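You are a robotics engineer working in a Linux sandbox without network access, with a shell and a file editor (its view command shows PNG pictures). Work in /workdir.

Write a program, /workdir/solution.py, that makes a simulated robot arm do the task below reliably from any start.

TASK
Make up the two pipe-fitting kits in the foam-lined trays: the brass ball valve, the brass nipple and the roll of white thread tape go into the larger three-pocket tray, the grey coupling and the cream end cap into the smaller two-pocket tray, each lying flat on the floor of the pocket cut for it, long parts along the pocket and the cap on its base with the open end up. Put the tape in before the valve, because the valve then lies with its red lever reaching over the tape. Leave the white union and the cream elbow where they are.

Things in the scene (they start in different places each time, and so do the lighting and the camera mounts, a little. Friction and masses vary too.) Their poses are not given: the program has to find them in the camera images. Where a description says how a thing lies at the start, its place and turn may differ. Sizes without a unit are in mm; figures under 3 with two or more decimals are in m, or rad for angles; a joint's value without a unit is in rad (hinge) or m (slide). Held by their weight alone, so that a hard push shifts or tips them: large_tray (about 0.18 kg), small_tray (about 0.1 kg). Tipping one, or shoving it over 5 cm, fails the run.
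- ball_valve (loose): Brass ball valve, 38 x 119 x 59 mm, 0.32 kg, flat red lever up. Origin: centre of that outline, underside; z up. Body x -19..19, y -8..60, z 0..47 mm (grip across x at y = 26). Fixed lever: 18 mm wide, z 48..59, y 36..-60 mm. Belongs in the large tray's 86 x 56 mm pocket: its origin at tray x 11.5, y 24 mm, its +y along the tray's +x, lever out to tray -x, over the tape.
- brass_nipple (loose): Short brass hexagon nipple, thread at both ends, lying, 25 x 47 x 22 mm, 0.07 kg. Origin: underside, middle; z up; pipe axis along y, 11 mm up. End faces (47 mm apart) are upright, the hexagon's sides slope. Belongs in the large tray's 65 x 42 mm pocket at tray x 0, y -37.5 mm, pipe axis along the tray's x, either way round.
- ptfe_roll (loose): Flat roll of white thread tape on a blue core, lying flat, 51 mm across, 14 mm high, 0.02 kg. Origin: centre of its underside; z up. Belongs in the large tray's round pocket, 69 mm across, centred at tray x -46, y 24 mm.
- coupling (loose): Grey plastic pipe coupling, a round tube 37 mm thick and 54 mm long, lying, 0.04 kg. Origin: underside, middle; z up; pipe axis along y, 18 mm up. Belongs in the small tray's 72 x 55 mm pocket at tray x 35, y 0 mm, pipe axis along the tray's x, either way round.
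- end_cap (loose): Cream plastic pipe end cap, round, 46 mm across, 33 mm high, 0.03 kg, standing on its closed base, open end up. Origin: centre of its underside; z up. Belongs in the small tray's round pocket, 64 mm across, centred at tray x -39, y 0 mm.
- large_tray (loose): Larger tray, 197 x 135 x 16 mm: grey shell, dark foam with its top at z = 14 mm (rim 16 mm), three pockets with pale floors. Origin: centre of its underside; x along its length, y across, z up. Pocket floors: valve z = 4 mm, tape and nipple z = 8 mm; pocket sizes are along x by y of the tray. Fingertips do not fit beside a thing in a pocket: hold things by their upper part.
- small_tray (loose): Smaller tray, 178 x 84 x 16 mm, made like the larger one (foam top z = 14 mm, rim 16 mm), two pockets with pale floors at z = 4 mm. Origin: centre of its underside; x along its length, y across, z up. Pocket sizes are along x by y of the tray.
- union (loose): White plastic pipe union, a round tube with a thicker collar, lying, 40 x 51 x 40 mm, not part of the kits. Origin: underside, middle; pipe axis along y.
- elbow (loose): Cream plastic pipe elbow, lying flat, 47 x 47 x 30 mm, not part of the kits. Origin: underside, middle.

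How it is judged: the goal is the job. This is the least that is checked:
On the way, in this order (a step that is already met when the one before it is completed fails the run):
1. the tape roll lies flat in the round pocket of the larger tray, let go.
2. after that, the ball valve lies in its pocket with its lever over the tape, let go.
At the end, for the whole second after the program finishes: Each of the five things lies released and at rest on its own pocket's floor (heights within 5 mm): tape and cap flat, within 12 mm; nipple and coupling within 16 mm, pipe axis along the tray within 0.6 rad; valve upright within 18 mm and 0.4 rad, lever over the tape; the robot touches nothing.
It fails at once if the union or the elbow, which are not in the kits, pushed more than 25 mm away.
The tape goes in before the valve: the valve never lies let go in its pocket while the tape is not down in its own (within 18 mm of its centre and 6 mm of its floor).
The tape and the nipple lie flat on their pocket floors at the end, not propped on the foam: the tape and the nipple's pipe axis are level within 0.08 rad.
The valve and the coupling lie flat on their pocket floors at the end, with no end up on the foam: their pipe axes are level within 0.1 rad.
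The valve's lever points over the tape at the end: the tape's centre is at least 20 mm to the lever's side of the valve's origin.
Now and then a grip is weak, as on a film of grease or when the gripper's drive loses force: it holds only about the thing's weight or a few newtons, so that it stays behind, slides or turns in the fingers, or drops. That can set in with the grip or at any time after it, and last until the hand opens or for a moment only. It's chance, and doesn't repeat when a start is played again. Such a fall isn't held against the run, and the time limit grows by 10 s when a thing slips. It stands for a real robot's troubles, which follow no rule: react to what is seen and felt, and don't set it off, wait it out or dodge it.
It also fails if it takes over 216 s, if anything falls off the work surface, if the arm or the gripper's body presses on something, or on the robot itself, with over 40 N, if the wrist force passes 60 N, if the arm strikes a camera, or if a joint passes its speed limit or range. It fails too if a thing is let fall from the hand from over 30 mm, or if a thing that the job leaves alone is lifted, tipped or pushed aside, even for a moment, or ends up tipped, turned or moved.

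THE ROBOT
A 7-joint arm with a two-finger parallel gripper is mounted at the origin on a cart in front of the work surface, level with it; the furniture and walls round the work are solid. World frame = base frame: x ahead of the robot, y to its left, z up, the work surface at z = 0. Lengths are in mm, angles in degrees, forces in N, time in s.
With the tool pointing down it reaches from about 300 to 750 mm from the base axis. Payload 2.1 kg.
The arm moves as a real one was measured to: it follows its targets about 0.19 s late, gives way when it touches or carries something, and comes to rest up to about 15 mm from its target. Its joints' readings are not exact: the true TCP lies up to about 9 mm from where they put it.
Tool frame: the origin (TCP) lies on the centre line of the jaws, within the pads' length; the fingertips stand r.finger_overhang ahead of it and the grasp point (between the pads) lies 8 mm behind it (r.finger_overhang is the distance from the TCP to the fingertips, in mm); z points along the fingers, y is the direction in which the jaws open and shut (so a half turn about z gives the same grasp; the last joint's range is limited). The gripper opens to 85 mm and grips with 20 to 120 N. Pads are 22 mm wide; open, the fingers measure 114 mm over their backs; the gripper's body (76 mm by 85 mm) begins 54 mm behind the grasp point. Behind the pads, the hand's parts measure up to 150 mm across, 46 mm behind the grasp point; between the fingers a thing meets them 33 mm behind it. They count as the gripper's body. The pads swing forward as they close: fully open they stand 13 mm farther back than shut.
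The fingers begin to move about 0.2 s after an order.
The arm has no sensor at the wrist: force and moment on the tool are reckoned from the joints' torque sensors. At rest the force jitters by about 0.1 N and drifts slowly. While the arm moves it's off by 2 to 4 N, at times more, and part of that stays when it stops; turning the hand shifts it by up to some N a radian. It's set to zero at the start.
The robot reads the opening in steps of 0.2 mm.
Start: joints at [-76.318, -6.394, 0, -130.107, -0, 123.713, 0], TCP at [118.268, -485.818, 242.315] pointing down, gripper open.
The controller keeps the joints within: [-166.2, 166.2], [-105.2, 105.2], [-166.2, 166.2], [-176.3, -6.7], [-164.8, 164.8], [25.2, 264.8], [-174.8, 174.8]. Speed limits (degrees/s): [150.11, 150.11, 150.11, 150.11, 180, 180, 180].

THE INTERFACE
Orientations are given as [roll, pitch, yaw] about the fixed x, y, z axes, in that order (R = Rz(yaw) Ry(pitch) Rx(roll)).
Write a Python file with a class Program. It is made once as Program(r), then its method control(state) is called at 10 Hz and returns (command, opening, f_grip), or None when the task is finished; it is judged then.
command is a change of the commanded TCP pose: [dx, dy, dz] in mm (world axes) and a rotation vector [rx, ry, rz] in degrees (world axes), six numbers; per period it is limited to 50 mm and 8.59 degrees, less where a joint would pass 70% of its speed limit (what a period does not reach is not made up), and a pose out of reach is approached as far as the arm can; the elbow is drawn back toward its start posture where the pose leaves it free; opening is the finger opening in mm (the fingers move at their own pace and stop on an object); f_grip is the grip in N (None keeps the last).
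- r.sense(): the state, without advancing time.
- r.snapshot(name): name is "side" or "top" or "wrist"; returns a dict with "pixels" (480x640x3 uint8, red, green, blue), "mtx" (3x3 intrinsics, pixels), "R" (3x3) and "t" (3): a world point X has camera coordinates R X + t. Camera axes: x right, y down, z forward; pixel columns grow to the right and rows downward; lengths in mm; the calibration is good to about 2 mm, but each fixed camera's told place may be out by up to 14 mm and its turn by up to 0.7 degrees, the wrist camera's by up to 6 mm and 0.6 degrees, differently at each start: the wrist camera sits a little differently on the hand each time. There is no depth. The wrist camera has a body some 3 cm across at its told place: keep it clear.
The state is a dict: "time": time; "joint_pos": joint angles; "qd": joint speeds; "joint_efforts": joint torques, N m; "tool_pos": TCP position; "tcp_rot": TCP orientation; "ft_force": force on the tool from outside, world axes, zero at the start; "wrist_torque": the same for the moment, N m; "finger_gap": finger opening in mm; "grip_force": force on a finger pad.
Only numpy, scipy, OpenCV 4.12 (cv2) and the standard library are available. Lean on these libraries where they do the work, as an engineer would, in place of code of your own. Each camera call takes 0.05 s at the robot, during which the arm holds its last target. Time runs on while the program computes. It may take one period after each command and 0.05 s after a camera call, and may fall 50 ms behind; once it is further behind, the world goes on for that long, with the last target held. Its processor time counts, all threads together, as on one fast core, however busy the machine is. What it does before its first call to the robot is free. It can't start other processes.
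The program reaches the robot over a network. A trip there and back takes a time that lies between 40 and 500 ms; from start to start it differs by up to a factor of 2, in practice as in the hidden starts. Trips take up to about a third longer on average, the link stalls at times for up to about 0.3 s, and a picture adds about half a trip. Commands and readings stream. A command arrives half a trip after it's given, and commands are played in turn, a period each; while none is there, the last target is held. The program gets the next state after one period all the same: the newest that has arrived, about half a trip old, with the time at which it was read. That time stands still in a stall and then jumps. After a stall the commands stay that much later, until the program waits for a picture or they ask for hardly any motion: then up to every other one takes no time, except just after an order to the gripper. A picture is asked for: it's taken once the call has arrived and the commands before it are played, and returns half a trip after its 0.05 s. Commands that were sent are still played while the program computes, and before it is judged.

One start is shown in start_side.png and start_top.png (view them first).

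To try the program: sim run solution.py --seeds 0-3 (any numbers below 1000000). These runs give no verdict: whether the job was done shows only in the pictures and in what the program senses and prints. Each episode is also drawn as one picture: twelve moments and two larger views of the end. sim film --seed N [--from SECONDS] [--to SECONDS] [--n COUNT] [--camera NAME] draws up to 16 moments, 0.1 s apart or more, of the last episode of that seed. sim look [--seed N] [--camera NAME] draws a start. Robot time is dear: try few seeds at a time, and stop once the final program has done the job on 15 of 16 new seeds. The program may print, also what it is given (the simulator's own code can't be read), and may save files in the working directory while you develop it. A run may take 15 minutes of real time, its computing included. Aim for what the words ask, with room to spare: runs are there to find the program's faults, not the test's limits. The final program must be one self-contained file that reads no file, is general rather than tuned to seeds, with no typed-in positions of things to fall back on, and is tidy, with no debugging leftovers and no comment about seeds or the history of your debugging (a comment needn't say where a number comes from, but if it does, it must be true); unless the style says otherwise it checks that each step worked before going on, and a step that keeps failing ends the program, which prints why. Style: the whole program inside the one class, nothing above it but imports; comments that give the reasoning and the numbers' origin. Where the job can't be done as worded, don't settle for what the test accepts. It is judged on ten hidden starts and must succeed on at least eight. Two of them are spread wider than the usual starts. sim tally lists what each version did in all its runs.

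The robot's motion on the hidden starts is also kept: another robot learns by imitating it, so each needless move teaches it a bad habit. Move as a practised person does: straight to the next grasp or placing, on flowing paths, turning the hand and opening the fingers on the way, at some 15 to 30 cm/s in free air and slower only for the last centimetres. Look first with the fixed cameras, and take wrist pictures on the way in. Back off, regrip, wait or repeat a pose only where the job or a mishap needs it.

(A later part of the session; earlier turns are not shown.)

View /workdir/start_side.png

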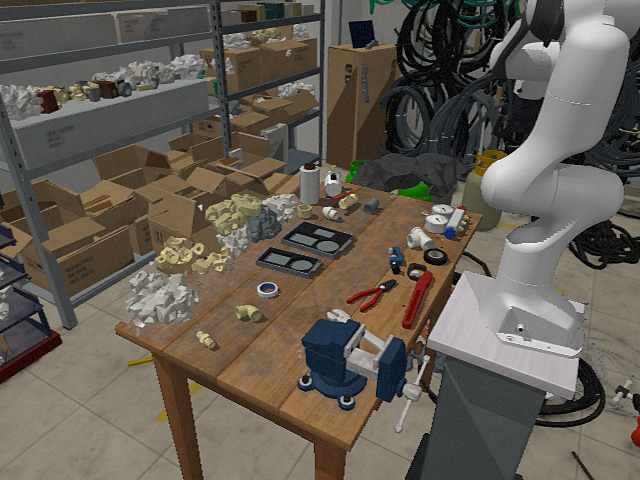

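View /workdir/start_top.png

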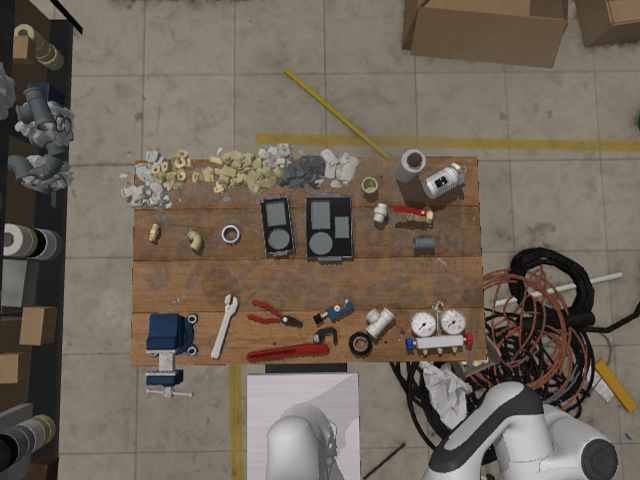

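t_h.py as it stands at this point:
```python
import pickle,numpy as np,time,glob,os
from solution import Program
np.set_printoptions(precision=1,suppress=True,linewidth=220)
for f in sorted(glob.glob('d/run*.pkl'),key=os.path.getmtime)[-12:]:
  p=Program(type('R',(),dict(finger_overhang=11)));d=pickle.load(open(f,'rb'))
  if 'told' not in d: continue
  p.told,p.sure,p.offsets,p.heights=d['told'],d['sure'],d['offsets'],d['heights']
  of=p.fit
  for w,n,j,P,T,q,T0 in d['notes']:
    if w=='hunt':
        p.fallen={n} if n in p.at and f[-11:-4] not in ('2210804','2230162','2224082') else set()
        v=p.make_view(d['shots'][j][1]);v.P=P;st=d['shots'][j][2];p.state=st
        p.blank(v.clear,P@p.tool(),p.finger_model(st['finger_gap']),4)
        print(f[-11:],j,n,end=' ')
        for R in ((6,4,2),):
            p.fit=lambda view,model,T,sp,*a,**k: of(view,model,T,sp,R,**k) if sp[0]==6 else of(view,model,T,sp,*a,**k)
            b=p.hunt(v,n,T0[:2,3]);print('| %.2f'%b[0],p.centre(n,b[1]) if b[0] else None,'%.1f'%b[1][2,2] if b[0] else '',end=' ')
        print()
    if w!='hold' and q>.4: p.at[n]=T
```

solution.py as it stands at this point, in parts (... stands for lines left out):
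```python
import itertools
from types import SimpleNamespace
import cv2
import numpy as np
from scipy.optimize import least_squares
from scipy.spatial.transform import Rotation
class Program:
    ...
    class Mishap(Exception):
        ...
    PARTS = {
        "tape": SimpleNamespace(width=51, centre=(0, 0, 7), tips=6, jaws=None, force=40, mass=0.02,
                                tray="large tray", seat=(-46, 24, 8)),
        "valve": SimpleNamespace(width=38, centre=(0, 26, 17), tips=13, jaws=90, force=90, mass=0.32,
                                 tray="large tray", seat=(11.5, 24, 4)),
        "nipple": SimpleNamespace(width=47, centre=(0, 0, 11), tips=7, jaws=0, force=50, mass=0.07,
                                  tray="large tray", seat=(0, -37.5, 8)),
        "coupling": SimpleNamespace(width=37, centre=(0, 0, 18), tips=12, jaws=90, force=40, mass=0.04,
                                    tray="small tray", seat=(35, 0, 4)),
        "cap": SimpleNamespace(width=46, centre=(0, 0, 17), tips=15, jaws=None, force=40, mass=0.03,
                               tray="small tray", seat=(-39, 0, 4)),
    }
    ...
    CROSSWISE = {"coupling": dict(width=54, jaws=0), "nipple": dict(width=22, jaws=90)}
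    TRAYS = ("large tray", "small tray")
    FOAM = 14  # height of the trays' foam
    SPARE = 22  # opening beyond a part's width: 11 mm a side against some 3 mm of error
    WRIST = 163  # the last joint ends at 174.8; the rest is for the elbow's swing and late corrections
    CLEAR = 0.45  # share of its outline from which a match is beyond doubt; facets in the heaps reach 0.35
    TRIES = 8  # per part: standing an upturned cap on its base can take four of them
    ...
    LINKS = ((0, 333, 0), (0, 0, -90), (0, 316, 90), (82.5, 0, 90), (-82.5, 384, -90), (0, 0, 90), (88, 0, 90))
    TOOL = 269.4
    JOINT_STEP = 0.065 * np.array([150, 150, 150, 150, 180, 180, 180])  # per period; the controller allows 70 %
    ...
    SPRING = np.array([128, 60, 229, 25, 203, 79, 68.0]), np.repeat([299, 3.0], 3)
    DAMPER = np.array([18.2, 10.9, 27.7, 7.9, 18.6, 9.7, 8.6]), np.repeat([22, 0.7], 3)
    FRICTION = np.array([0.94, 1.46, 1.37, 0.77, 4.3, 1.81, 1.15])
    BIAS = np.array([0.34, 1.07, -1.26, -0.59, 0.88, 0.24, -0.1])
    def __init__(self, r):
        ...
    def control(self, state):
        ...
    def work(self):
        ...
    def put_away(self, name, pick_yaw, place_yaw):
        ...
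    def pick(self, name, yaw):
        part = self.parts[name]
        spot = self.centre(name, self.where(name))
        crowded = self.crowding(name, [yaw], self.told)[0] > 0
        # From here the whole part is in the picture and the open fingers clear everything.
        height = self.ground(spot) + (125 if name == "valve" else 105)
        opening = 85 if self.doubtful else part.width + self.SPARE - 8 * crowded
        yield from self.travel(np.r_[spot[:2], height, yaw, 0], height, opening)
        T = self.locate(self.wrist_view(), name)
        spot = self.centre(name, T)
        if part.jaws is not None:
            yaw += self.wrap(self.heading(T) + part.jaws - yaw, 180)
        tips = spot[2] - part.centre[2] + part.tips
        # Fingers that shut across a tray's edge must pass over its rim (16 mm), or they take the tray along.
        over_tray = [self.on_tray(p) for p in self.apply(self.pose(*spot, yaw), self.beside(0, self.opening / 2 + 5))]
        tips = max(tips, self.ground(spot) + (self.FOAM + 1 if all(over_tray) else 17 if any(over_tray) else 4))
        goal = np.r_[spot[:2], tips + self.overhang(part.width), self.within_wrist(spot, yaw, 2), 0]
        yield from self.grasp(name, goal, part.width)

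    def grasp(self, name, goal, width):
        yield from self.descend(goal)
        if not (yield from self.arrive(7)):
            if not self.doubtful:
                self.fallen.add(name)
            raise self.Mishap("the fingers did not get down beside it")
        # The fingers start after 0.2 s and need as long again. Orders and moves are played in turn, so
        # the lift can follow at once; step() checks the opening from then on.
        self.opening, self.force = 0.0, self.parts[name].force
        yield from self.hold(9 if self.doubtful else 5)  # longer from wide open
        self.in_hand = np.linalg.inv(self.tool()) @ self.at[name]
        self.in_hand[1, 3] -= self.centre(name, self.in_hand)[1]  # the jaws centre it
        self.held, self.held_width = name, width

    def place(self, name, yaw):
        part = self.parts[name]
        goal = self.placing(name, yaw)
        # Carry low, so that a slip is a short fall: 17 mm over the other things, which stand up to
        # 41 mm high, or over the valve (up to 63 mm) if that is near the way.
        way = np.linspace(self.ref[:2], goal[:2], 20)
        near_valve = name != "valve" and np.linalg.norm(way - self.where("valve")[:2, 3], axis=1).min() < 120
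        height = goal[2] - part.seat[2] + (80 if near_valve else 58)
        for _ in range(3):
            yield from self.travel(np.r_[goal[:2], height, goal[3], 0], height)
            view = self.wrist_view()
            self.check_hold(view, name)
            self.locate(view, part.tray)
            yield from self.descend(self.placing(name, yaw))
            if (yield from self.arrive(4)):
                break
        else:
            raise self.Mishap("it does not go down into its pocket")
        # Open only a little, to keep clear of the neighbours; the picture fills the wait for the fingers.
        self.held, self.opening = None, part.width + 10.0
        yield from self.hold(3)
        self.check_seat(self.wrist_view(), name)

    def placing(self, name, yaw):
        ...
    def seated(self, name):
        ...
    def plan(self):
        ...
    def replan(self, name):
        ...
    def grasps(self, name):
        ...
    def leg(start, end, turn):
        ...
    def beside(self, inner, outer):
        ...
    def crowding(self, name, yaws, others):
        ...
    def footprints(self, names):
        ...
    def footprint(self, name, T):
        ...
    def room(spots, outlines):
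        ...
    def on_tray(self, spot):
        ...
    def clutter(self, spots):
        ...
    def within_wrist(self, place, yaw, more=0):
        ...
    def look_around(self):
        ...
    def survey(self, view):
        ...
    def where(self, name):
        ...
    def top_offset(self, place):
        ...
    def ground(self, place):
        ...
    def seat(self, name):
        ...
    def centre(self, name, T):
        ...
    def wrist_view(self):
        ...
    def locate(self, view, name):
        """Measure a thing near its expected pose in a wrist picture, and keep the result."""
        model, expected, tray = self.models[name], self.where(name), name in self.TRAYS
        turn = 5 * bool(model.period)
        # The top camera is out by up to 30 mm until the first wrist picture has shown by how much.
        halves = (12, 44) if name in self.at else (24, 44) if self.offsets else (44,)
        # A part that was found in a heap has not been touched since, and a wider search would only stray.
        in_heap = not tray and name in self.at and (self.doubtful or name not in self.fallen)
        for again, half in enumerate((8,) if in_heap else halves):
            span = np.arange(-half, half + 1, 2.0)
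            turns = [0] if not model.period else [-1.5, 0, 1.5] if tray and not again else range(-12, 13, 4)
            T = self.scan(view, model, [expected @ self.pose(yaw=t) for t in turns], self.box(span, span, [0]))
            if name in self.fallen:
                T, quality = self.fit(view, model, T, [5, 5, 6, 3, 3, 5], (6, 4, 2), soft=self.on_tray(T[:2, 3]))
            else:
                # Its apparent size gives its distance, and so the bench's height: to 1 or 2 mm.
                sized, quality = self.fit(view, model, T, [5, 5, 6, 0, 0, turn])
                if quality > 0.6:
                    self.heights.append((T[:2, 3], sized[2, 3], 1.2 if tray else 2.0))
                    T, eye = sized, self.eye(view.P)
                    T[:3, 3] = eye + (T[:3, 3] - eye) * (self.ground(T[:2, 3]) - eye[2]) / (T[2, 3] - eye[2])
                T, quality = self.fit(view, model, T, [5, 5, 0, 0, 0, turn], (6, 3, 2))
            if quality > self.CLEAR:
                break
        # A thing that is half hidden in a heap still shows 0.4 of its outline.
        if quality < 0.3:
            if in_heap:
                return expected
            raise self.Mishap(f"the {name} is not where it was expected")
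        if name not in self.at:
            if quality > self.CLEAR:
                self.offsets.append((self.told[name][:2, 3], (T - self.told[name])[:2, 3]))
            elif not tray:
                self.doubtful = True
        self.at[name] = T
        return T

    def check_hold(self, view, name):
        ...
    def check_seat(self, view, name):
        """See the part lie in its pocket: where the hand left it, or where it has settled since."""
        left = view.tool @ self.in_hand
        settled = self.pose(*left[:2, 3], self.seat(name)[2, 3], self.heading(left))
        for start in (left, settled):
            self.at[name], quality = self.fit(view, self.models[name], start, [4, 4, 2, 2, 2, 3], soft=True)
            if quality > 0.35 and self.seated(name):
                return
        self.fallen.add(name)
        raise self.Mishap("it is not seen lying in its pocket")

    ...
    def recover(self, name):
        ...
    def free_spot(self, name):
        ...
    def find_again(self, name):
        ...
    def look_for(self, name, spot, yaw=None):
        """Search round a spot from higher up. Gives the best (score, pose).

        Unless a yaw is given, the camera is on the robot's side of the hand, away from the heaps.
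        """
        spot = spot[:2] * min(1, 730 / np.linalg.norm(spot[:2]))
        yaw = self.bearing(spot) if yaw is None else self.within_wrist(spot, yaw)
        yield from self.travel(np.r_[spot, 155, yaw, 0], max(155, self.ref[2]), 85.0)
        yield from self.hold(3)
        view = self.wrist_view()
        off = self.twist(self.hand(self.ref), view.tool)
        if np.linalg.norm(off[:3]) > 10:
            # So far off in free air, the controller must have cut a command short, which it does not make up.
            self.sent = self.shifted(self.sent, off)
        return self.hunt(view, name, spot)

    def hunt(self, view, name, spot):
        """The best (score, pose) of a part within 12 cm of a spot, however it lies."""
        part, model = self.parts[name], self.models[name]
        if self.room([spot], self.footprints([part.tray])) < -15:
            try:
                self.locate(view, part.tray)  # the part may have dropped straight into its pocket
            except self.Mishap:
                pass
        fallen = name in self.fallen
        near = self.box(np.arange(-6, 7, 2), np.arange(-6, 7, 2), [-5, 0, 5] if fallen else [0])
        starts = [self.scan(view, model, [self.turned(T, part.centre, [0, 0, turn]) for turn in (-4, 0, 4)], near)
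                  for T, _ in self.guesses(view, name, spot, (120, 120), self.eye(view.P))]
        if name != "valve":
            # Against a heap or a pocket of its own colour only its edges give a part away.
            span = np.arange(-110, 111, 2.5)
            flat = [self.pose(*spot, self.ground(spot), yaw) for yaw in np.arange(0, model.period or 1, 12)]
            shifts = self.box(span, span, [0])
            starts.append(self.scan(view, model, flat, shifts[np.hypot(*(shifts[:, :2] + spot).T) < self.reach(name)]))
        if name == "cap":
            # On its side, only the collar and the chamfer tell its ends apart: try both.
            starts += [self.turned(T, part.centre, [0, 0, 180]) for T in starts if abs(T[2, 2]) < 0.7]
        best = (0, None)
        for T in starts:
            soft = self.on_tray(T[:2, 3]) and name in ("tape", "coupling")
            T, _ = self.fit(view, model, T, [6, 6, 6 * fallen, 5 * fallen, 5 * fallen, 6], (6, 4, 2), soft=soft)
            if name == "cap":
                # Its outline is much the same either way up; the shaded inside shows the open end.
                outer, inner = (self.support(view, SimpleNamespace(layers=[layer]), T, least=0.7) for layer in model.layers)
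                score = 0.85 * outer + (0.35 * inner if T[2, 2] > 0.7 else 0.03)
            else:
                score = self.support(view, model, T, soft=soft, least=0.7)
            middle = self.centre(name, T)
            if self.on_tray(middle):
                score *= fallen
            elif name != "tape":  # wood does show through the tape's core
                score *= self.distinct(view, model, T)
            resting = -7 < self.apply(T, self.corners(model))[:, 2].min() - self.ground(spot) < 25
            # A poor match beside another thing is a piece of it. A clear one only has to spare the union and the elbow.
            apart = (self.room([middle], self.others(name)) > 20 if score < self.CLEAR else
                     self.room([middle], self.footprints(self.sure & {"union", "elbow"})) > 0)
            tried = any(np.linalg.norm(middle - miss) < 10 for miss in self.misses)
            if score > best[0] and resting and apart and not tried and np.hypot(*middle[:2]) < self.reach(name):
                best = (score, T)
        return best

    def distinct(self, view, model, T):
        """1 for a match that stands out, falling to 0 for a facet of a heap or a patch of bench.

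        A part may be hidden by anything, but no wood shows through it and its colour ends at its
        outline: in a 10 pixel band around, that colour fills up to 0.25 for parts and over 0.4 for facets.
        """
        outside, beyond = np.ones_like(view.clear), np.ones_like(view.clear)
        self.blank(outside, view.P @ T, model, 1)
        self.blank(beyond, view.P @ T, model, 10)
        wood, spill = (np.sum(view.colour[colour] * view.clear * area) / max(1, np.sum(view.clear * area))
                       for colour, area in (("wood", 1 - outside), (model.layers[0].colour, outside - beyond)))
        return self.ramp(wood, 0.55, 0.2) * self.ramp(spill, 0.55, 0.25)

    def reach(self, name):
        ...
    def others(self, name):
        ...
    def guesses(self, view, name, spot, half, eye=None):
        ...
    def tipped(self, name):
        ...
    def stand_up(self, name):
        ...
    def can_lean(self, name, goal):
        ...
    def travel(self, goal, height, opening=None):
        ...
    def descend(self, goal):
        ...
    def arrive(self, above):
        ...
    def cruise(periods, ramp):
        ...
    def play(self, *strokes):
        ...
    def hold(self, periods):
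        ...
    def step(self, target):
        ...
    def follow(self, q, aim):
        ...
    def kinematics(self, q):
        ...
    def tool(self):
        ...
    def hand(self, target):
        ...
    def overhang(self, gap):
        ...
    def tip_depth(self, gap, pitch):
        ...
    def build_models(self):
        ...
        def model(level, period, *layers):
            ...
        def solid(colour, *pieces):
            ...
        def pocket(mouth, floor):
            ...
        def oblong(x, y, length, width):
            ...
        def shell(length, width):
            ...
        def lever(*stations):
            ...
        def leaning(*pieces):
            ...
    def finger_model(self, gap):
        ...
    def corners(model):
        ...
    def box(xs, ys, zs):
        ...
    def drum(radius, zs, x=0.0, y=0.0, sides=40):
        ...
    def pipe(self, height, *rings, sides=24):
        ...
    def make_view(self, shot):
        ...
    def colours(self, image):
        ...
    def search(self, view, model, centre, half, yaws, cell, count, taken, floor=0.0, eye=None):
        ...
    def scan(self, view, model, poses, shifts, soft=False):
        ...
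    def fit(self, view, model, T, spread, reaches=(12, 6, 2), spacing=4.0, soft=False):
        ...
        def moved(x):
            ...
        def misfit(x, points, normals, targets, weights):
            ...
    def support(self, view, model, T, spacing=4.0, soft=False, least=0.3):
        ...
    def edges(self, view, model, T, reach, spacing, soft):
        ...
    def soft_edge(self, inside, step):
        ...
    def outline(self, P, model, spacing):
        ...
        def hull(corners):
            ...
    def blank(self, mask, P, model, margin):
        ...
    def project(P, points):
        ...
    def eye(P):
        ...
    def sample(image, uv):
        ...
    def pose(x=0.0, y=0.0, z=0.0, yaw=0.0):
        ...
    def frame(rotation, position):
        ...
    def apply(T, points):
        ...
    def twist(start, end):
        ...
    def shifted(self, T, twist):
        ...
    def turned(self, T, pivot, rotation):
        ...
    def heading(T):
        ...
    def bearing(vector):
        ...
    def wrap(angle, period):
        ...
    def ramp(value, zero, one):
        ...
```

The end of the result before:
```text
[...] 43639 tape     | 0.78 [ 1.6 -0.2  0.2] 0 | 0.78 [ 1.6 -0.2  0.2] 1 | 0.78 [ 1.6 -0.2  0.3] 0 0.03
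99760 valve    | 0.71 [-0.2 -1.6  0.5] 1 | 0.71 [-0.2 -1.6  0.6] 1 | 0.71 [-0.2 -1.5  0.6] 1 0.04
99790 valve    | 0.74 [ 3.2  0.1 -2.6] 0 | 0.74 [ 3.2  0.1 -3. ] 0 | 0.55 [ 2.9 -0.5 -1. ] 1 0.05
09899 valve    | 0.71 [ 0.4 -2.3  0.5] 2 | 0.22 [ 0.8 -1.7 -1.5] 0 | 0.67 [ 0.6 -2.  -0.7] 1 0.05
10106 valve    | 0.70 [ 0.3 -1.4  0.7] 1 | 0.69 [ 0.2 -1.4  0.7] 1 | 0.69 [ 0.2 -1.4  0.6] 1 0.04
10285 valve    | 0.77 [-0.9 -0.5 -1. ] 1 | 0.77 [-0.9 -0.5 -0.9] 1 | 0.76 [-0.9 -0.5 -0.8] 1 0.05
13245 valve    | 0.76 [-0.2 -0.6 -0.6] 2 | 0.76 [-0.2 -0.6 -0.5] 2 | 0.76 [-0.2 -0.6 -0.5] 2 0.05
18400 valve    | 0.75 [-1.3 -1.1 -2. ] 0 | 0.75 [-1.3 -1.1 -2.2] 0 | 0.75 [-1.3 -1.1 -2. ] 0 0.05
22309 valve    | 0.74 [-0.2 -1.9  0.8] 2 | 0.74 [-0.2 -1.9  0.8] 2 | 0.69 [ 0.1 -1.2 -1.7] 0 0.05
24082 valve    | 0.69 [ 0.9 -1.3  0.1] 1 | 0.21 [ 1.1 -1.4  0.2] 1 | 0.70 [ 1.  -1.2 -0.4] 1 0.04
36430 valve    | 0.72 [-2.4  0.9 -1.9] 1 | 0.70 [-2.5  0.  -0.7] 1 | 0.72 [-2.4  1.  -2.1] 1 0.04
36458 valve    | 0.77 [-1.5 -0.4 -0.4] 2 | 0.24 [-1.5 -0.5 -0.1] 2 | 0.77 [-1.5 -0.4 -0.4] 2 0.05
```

```bash
cd /workdir && cat > e.py <<'E'
exec(open('ed.py').read())
rep('''        left = view.tool @ self.in_hand
''','''        self.fallen.add(name)
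        raise self.Mishap("it is not seen''','''        model, left = self.models[name], view.tool @ self.in_hand
        settled = self.pose(*left[:2, 3], self.seat(name)[2, 3], self.heading(left))
        span = np.arange(-5, 5.1, 0.7)
        near = self.scan(view, model, [left, settled], self.box(span, span, [0]), soft=True)
        # Look close by first, or the tray's strong edges draw the outline away. The grey coupling may
        # have the very colour of its pocket's floor, and then shows nothing but soft edges.
        for start, reaches in ((near, (3, 2)), (left, (12, 6, 2)), (settled, (12, 6, 2))):
            self.at[name], quality = self.fit(view, model, start, [4, 4, 2, 2, 2, 3], reaches, soft=True)
            if quality > (0.22 if name == "coupling" else 0.35) and self.seated(name):
                return
''')
rep('''        if self.room([spot], self.footprints([part.tray])) < -15:''','''        near = self.box(np.arange(-6, 7, 2)''','''        fallen = name in self.fallen
        trays = [tray for tray in self.TRAYS if fallen and self.room([spot], self.footprints([tray])) < 90]
        for tray in trays:
            # The part may lie on a tray, or straight in its pocket. The tray's own edges must not pass for its.
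            try:
                self.locate(view, tray)
            except self.Mishap:
                pass  # too little of it is in view: its last pose will do
            P = view.P @ self.where(tray)
            for _, points, _ in self.outline(P, self.models[tray], 3.0):
                for pixel in self.project(P, points):
                    cv2.circle(view.clear, np.int32(pixel.round()), 3, 0, -1)
''')
sub('''        if name == "cap":
            # On its side''','''            if name == "coupling":
                starts += [self.scan(view, model, [self.pose(*self.where(tray)[:2, 3] - spot, 6) @ T for T in flat],
                                     shifts[np.hypot(*shifts[:, :2].T) < 85], soft=True) for tray in trays]
        if name == "cap":
            # On its side''')
save()
E
python3 e.py
cat > t_h.py <<'E'
import pickle,numpy as np,time,glob,os
from solution import Program
np.set_printoptions(precision=1,suppress=True,linewidth=220)
for f in sorted(glob.glob('d/run*.pkl'),key=os.path.getmtime)[-16:]:
  p=Program(type('R',(),dict(finger_overhang=11)));d=pickle.load(open(f,'rb'))
  if 'told' not in d or f[-11:-4] in ('2210804','2230162','2224082','2210106','2236430','2236458'): continue
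  p.told,p.sure,p.offsets,p.heights=d['told'],d['sure'],d['offsets'],d['heights']
  for w,n,j,P,T,q,T0 in d['notes']:
    if w=='hunt':
        p.fallen={n}
        v=p.make_view(d['shots'][j][1]);v.P=P;st=d['shots'][j][2];p.state=st
        p.blank(v.clear,P@p.tool(),p.finger_model(st['finger_gap']),4)
        t=time.process_time();b=p.hunt(v,n,T0[:2,3]);print(f[-11:],j,n,'was %.2f'%q,p.centre(n,T),'| %.2f'%b[0],p.centre(n,b[1]) if b[0] else None,'%.1f'%b[1][2,2] if b[0] else '','%.1f s'%(time.process_time()-t))
    if w!='hold' and q>.45: p.at[n]=T
E
python3 t_h.py
```

```text
2210285.pkl 6 tape was 0.98 [428.6 336.7   4.7] | 0.98 [428.6 336.7   4.8] 1.0 0.2 s
2213084.pkl 3 cap was 0.64 [ 508.8 -230.    25.8] | 0.54 [ 509.1 -229.1   26.2] -1.0 0.5 s
2213084.pkl 5 cap was 0.85 [422.1 360.3  19.4] | 0.84 [422.4 358.9  15. ] -1.0 0.4 s
2213084.pkl 7 cap was 0.63 [416.7 355.3  30.1] | 0.81 [417.3 352.5  20.1] 0.1 0.3 s
2213084.pkl 9 cap was 0.84 [422.2 363.5  20. ] | 0.86 [422.1 364.5  15.2] -1.0 0.3 s
2213084.pkl 11 cap was 0.44 [406.9 327.4  16.2] | 0.48 [405.1 326.3  16. ] 1.0 0.5 s
2213084.pkl 13 cap was 1.02 [404.  328.4  14.6] | 1.03 [404.2 328.6  14.7] 1.0 0.6 s
2213084.pkl 15 cap was 0.46 [405.5 323.6  26.7] | 0.80 [404.6 326.3  20.9] 0.1 0.5 s
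2213245.pkl 4 cap was 0.98 [ 424.7 -112.    16.4] | 0.99 [ 424.8 -112.1   16.1] 1.0 0.7 s
2213245.pkl 10 tape was 0.80 [495.9 121.3  11. ] | 0.78 [496.2 121.1  10.6] 1.0 0.3 s
2213245.pkl 15 coupling was 0.88 [461.2 205.   18.5] | 0.90 [461.2 204.7  18.7] 0.9 0.9 s
2213245.pkl 21 nipple was 0.87 [532.9  66.7  16.5] | 0.88 [533.2  66.7  16.8] 1.0 0.6 s
2213245.pkl 23 valve was 0.83 [ 583.5 -144.4   15.4] | 0.83 [ 583.5 -144.4   15.7] 1.0 1.6 s
2218400.pkl 3 cap was 0.73 [ 504.8 -227.6   30.5] | 0.32 [ 504.9 -229.3   27.8] -1.0 0.7 s
2218400.pkl 5 cap was 0.83 [543.1 151.7  18.8] | 0.83 [543.  151.8  19. ] 0.1 0.7 s
2218400.pkl 7 cap was 1.07 [541.7 155.   15.6] | 1.08 [541.8 154.9  15.3] 1.0 0.6 s
2218400.pkl 13 coupling was 0.35 [717.9  -0.8  26.7] | 0.92 [644.1  63.3  18.2] 1.0 1.1 s
2218400.pkl 15 coupling was 0.88 [644.3  63.1  16.7] | 0.92 [644.1  62.9  17.6] 1.0 1.1 s
2218400.pkl 20 tape was 0.96 [534.  162.9   4. ] | 0.96 [534.  162.9   4.1] 1.0 0.6 s
2218400.pkl 25 nipple was 0.88 [437.2 -38.7   4.9] | 0.88 [437.1 -38.6   4.8] 1.0 0.7 s
2218400.pkl 31 valve was 0.61 [ 569.8 -212.2   28.8] | 0.59 [ 573.2 -211.5   18.1] -0.1 1.6 s
2218400.pkl 33 valve was 0.65 [500.7 239.7  17.2] | 0.65 [500.7 239.7  17.2] -0.2 1.8 s
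2218400.pkl 35 valve was 0.87 [500.7 242.7  15.2] | 0.87 [500.7 242.7  15.2] 1.0 1.5 s
2222309.pkl 7 coupling was 0.57 [642.8  63.3  31.1] | 0.93 [647.3  62.6  18.2] 1.0 1.2 s
2222309.pkl 9 coupling was 0.92 [632.9  70.1  16.3] | 0.94 [632.9  70.   16.6] 1.0 1.1 s
2243639.pkl 11 coupling was 0.27 [607.7 -90.2  22.4] | 0.62 [620.5 -84.6  20.7] 1.0 1.3 s
2243639.pkl 13 coupling was 0.41 [599.7 -78.6  26.8] | 0.61 [620.  -84.8  21.9] 1.0 1.7 s
2243639.pkl 14 coupling was 0.41 [609.8  12.4  32.4] | 0.61 [620.3 -84.1  21.7] 1.0 1.5 s
2243639.pkl 15 coupling was 0.38 [600.  -78.3  19.6] | 0.61 [620.3 -84.5  21.5] 1.0 1.7 s
2243639.pkl 16 coupling was 0.44 [611.8  21.5  36.8] | 0.44 [622.3 -83.6  21.8] 1.0 1.7 s
```

```bash
cd /workdir && cat > e.py <<'E'
exec(open('ed.py').read())
rep('''        trays = [tray for tray in self.TRAYS if fallen''','''        near = self.box(np.arange(-6, 7, 2)''','''        trays = self.trays_near(view, name, spot) if fallen else []
''')
sub('''    def distinct(self''','''    def trays_near(self, view, name, spot):
        """Measure the trays on which a fallen part may lie, and name them."""
        trays = [tray for tray in self.TRAYS if self.room([spot], self.footprints([tray])) < 60]
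        for tray in trays:
            try:
                self.locate(view, tray)
            except self.Mishap:
                pass  # too little of it is in view: its last pose will do
            if name == "coupling":
                # The tray's rim and floors are grey too: their edges must not pass for the coupling's.
                P = view.P @ self.where(tray)
                for _, points, _ in self.outline(P, self.models[tray], 3.0):
                    for pixel in self.project(P, points):
                        cv2.circle(view.clear, np.int32(pixel.round()), 3, 0, -1)
        return trays

    def distinct(self''')
sub('''        T = self.locate(self.wrist_view(), name)
        spot =''','''        view = self.wrist_view()
        if name in self.fallen:
            self.trays_near(view, name, spot)
        T = self.locate(view, name)
        spot =''')
rep('''        for again, half in enumerate((8,)''','''        # A thing that is half hidden''','''        soft = name in self.fallen and self.on_tray(expected[:2, 3])
        matches = []
        for half in (8,) if in_heap else halves:
            span = np.arange(-half, half + 1, 2.0)
            turns = [0] if not model.period else [-1.5, 0, 1.5] if tray and not matches else range(-12, 13, 4)
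            T = self.scan(view, model, [expected @ self.pose(yaw=t) for t in turns], self.box(span, span, [0]), soft)
            if name in self.fallen:
                T, quality = self.fit(view, model, T, [5, 5, 6, 3, 3, 5], (6, 4, 2), soft=soft)
            else:
                # Its apparent size gives its distance, and so the bench's height: to 1 or 2 mm.
                sized, quality = self.fit(view, model, T, [5, 5, 6, 0, 0, turn])
                if quality > 0.6:
                    self.heights.append((T[:2, 3], sized[2, 3], 1.2 if tray else 2.0))
                    T, eye = sized, self.eye(view.P)
                    T[:3, 3] = eye + (T[:3, 3] - eye) * (self.ground(T[:2, 3]) - eye[2]) / (T[2, 3] - eye[2])
                T, quality = self.fit(view, model, T, [5, 5, 0, 0, 0, turn], (6, 3, 2))
            matches.append((T, quality))
            if quality > self.CLEAR:
                break
        else:
            T, quality = matches[0]  # the wider search counts only if its match is clear
''')
sub('''        # A part that was found in a heap has not been touched since, and a wider search would only stray.
''','''        # For a part that has just been made out in a heap, a wider search would only stray.
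''')
save()
E
python3 e.py; python3 t_h.py | cut -c1-110; sed -n '/def check_hold/,/def check_seat/p' solution.py
```

```text
2210285.pkl 6 tape was 0.98 [428.6 336.7   4.7] | 0.98 [428.6 336.7   4.8] 1.0 0.2 s
2213084.pkl 3 cap was 0.64 [ 508.8 -230.    25.8] | 0.73 [ 509.1 -229.2   26.6] -1.0 0.4 s
2213084.pkl 5 cap was 0.85 [422.1 360.3  19.4] | 0.84 [422.4 358.9  15. ] -1.0 0.5 s
2213084.pkl 7 cap was 0.63 [416.7 355.3  30.1] | 0.81 [417.3 352.5  20.1] 0.1 0.6 s
2213084.pkl 9 cap was 0.84 [422.2 363.5  20. ] | 0.86 [422.1 364.5  15.2] -1.0 0.5 s
2213084.pkl 11 cap was 0.44 [406.9 327.4  16.2] | 0.48 [405.1 326.3  16. ] 1.0 0.6 s
2213084.pkl 13 cap was 1.02 [404.  328.4  14.6] | 1.03 [404.2 328.6  14.7] 1.0 0.5 s
2213084.pkl 15 cap was 0.46 [405.5 323.6  26.7] | 0.80 [404.6 326.3  20.9] 0.1 0.4 s
2213245.pkl 4 cap was 0.98 [ 424.7 -112.    16.4] | 0.99 [ 424.8 -112.1   16. ] 1.0 0.5 s
2213245.pkl 10 tape was 0.80 [495.9 121.3  11. ] | 0.80 [496.  121.3  10.9] 1.0 0.2 s
2213245.pkl 15 coupling was 0.88 [461.2 205.   18.5] | 0.90 [461.2 204.7  18.7] 0.9 1.1 s
2213245.pkl 21 nipple was 0.87 [532.9  66.7  16.5] | 0.86 [533.1  66.7  17.6] 1.0 0.7 s
2213245.pkl 23 valve was 0.83 [ 583.5 -144.4   15.4] | 0.83 [ 583.5 -144.4   15.7] 1.0 1.6 s
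2218400.pkl 3 cap was 0.73 [ 504.8 -227.6   30.5] | 0.74 [ 504.8 -229.    27.7] -1.0 0.6 s
2218400.pkl 5 cap was 0.83 [543.1 151.7  18.8] | 0.83 [543.  151.8  19. ] 0.1 0.4 s
2218400.pkl 7 cap was 1.07 [541.7 155.   15.6] | 1.08 [541.8 154.9  15.3] 1.0 0.4 s
2218400.pkl 13 coupling was 0.35 [717.9  -0.8  26.7] | 0.92 [644.1  63.3  18.2] 1.0 1.0 s
2218400.pkl 15 coupling was 0.88 [644.3  63.1  16.7] | 0.92 [644.1  62.9  17.6] 1.0 1.1 s
2218400.pkl 20 tape was 0.96 [534.  162.9   4. ] | 0.96 [534.  162.9   4.1] 1.0 0.4 s
2218400.pkl 25 nipple was 0.88 [437.2 -38.7   4.9] | 0.88 [437.1 -38.6   4.8] 1.0 0.5 s
2218400.pkl 31 valve was 0.61 [ 569.8 -212.2   28.8] | 0.60 [ 569.8 -212.2   28.7] -0.2 1.4 s
2218400.pkl 33 valve was 0.65 [500.7 239.7  17.2] | 0.65 [500.7 239.7  17.2] -0.2 1.3 s
2218400.pkl 35 valve was 0.87 [500.7 242.7  15.2] | 0.87 [500.7 242.7  15.2] 1.0 1.5 s
2222309.pkl 7 coupling was 0.57 [642.8  63.3  31.1] | 0.93 [647.3  62.6  18.2] 1.0 1.1 s
2222309.pkl 9 coupling was 0.92 [632.9  70.1  16.3] | 0.94 [632.9  70.   16.6] 1.0 1.1 s
2243639.pkl 11 coupling was 0.27 [607.7 -90.2  22.4] | 0.62 [620.5 -84.6  20.7] 1.0 0.9 s
2243639.pkl 13 coupling was 0.41 [599.7 -78.6  26.8] | 0.61 [620.1 -84.8  21.7] 1.0 1.0 s
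2243639.pkl 14 coupling was 0.41 [609.8  12.4  32.4] | 0.61 [620.3 -84.1  21.9] 1.0 1.1 s
2243639.pkl 15 coupling was 0.38 [600.  -78.3  19.6] | 0.61 [620.3 -84.5  21.6] 1.0 1.1 s
2243639.pkl 16 coupling was 0.44 [611.8  21.5  36.8] | 0.44 [622.2 -83.5  21.9] 1.0 1.5 s
    def check_hold(self, view, name):
        """Measure how the part sits in the fingers, where a weak grip lets it slide or swing."""
        part, model = self.parts[name], self.models[name]
        hand = SimpleNamespace(**{**vars(view), "P": view.P @ view.tool})
        valve = name == "valve"  # held by its ball, it can also roll and turn
        spread = [4, 1, 2, 1 + 3 * valve, 4 * (part.jaws != 0), 3 * valve]
        T, quality = self.fit(hand, model, self.in_hand, spread, soft=True)
        if quality < 0.62:
            rolls = range(-18, 19, 9) if valve else [0]
            swings = [0] if part.jaws == 0 else range(-48, 49, 8)
            turned = [self.turned(self.in_hand, part.centre, [roll, swing, 0]) for roll in rolls for swing in swings]
            other = self.scan(hand, model, turned, self.box(np.arange(-18, 19, 1.5), [0], np.arange(-3, 13, 3)))
            other, rival = self.fit(hand, model, other, spread, soft=True)
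            if rival > quality + 0.05:
                T, quality = other, rival
        if quality > 0.35:
            self.in_hand = T
        self.blank(view.clear, hand.P @ self.in_hand, model, 6)

    def check_seat(self, view, name):
```

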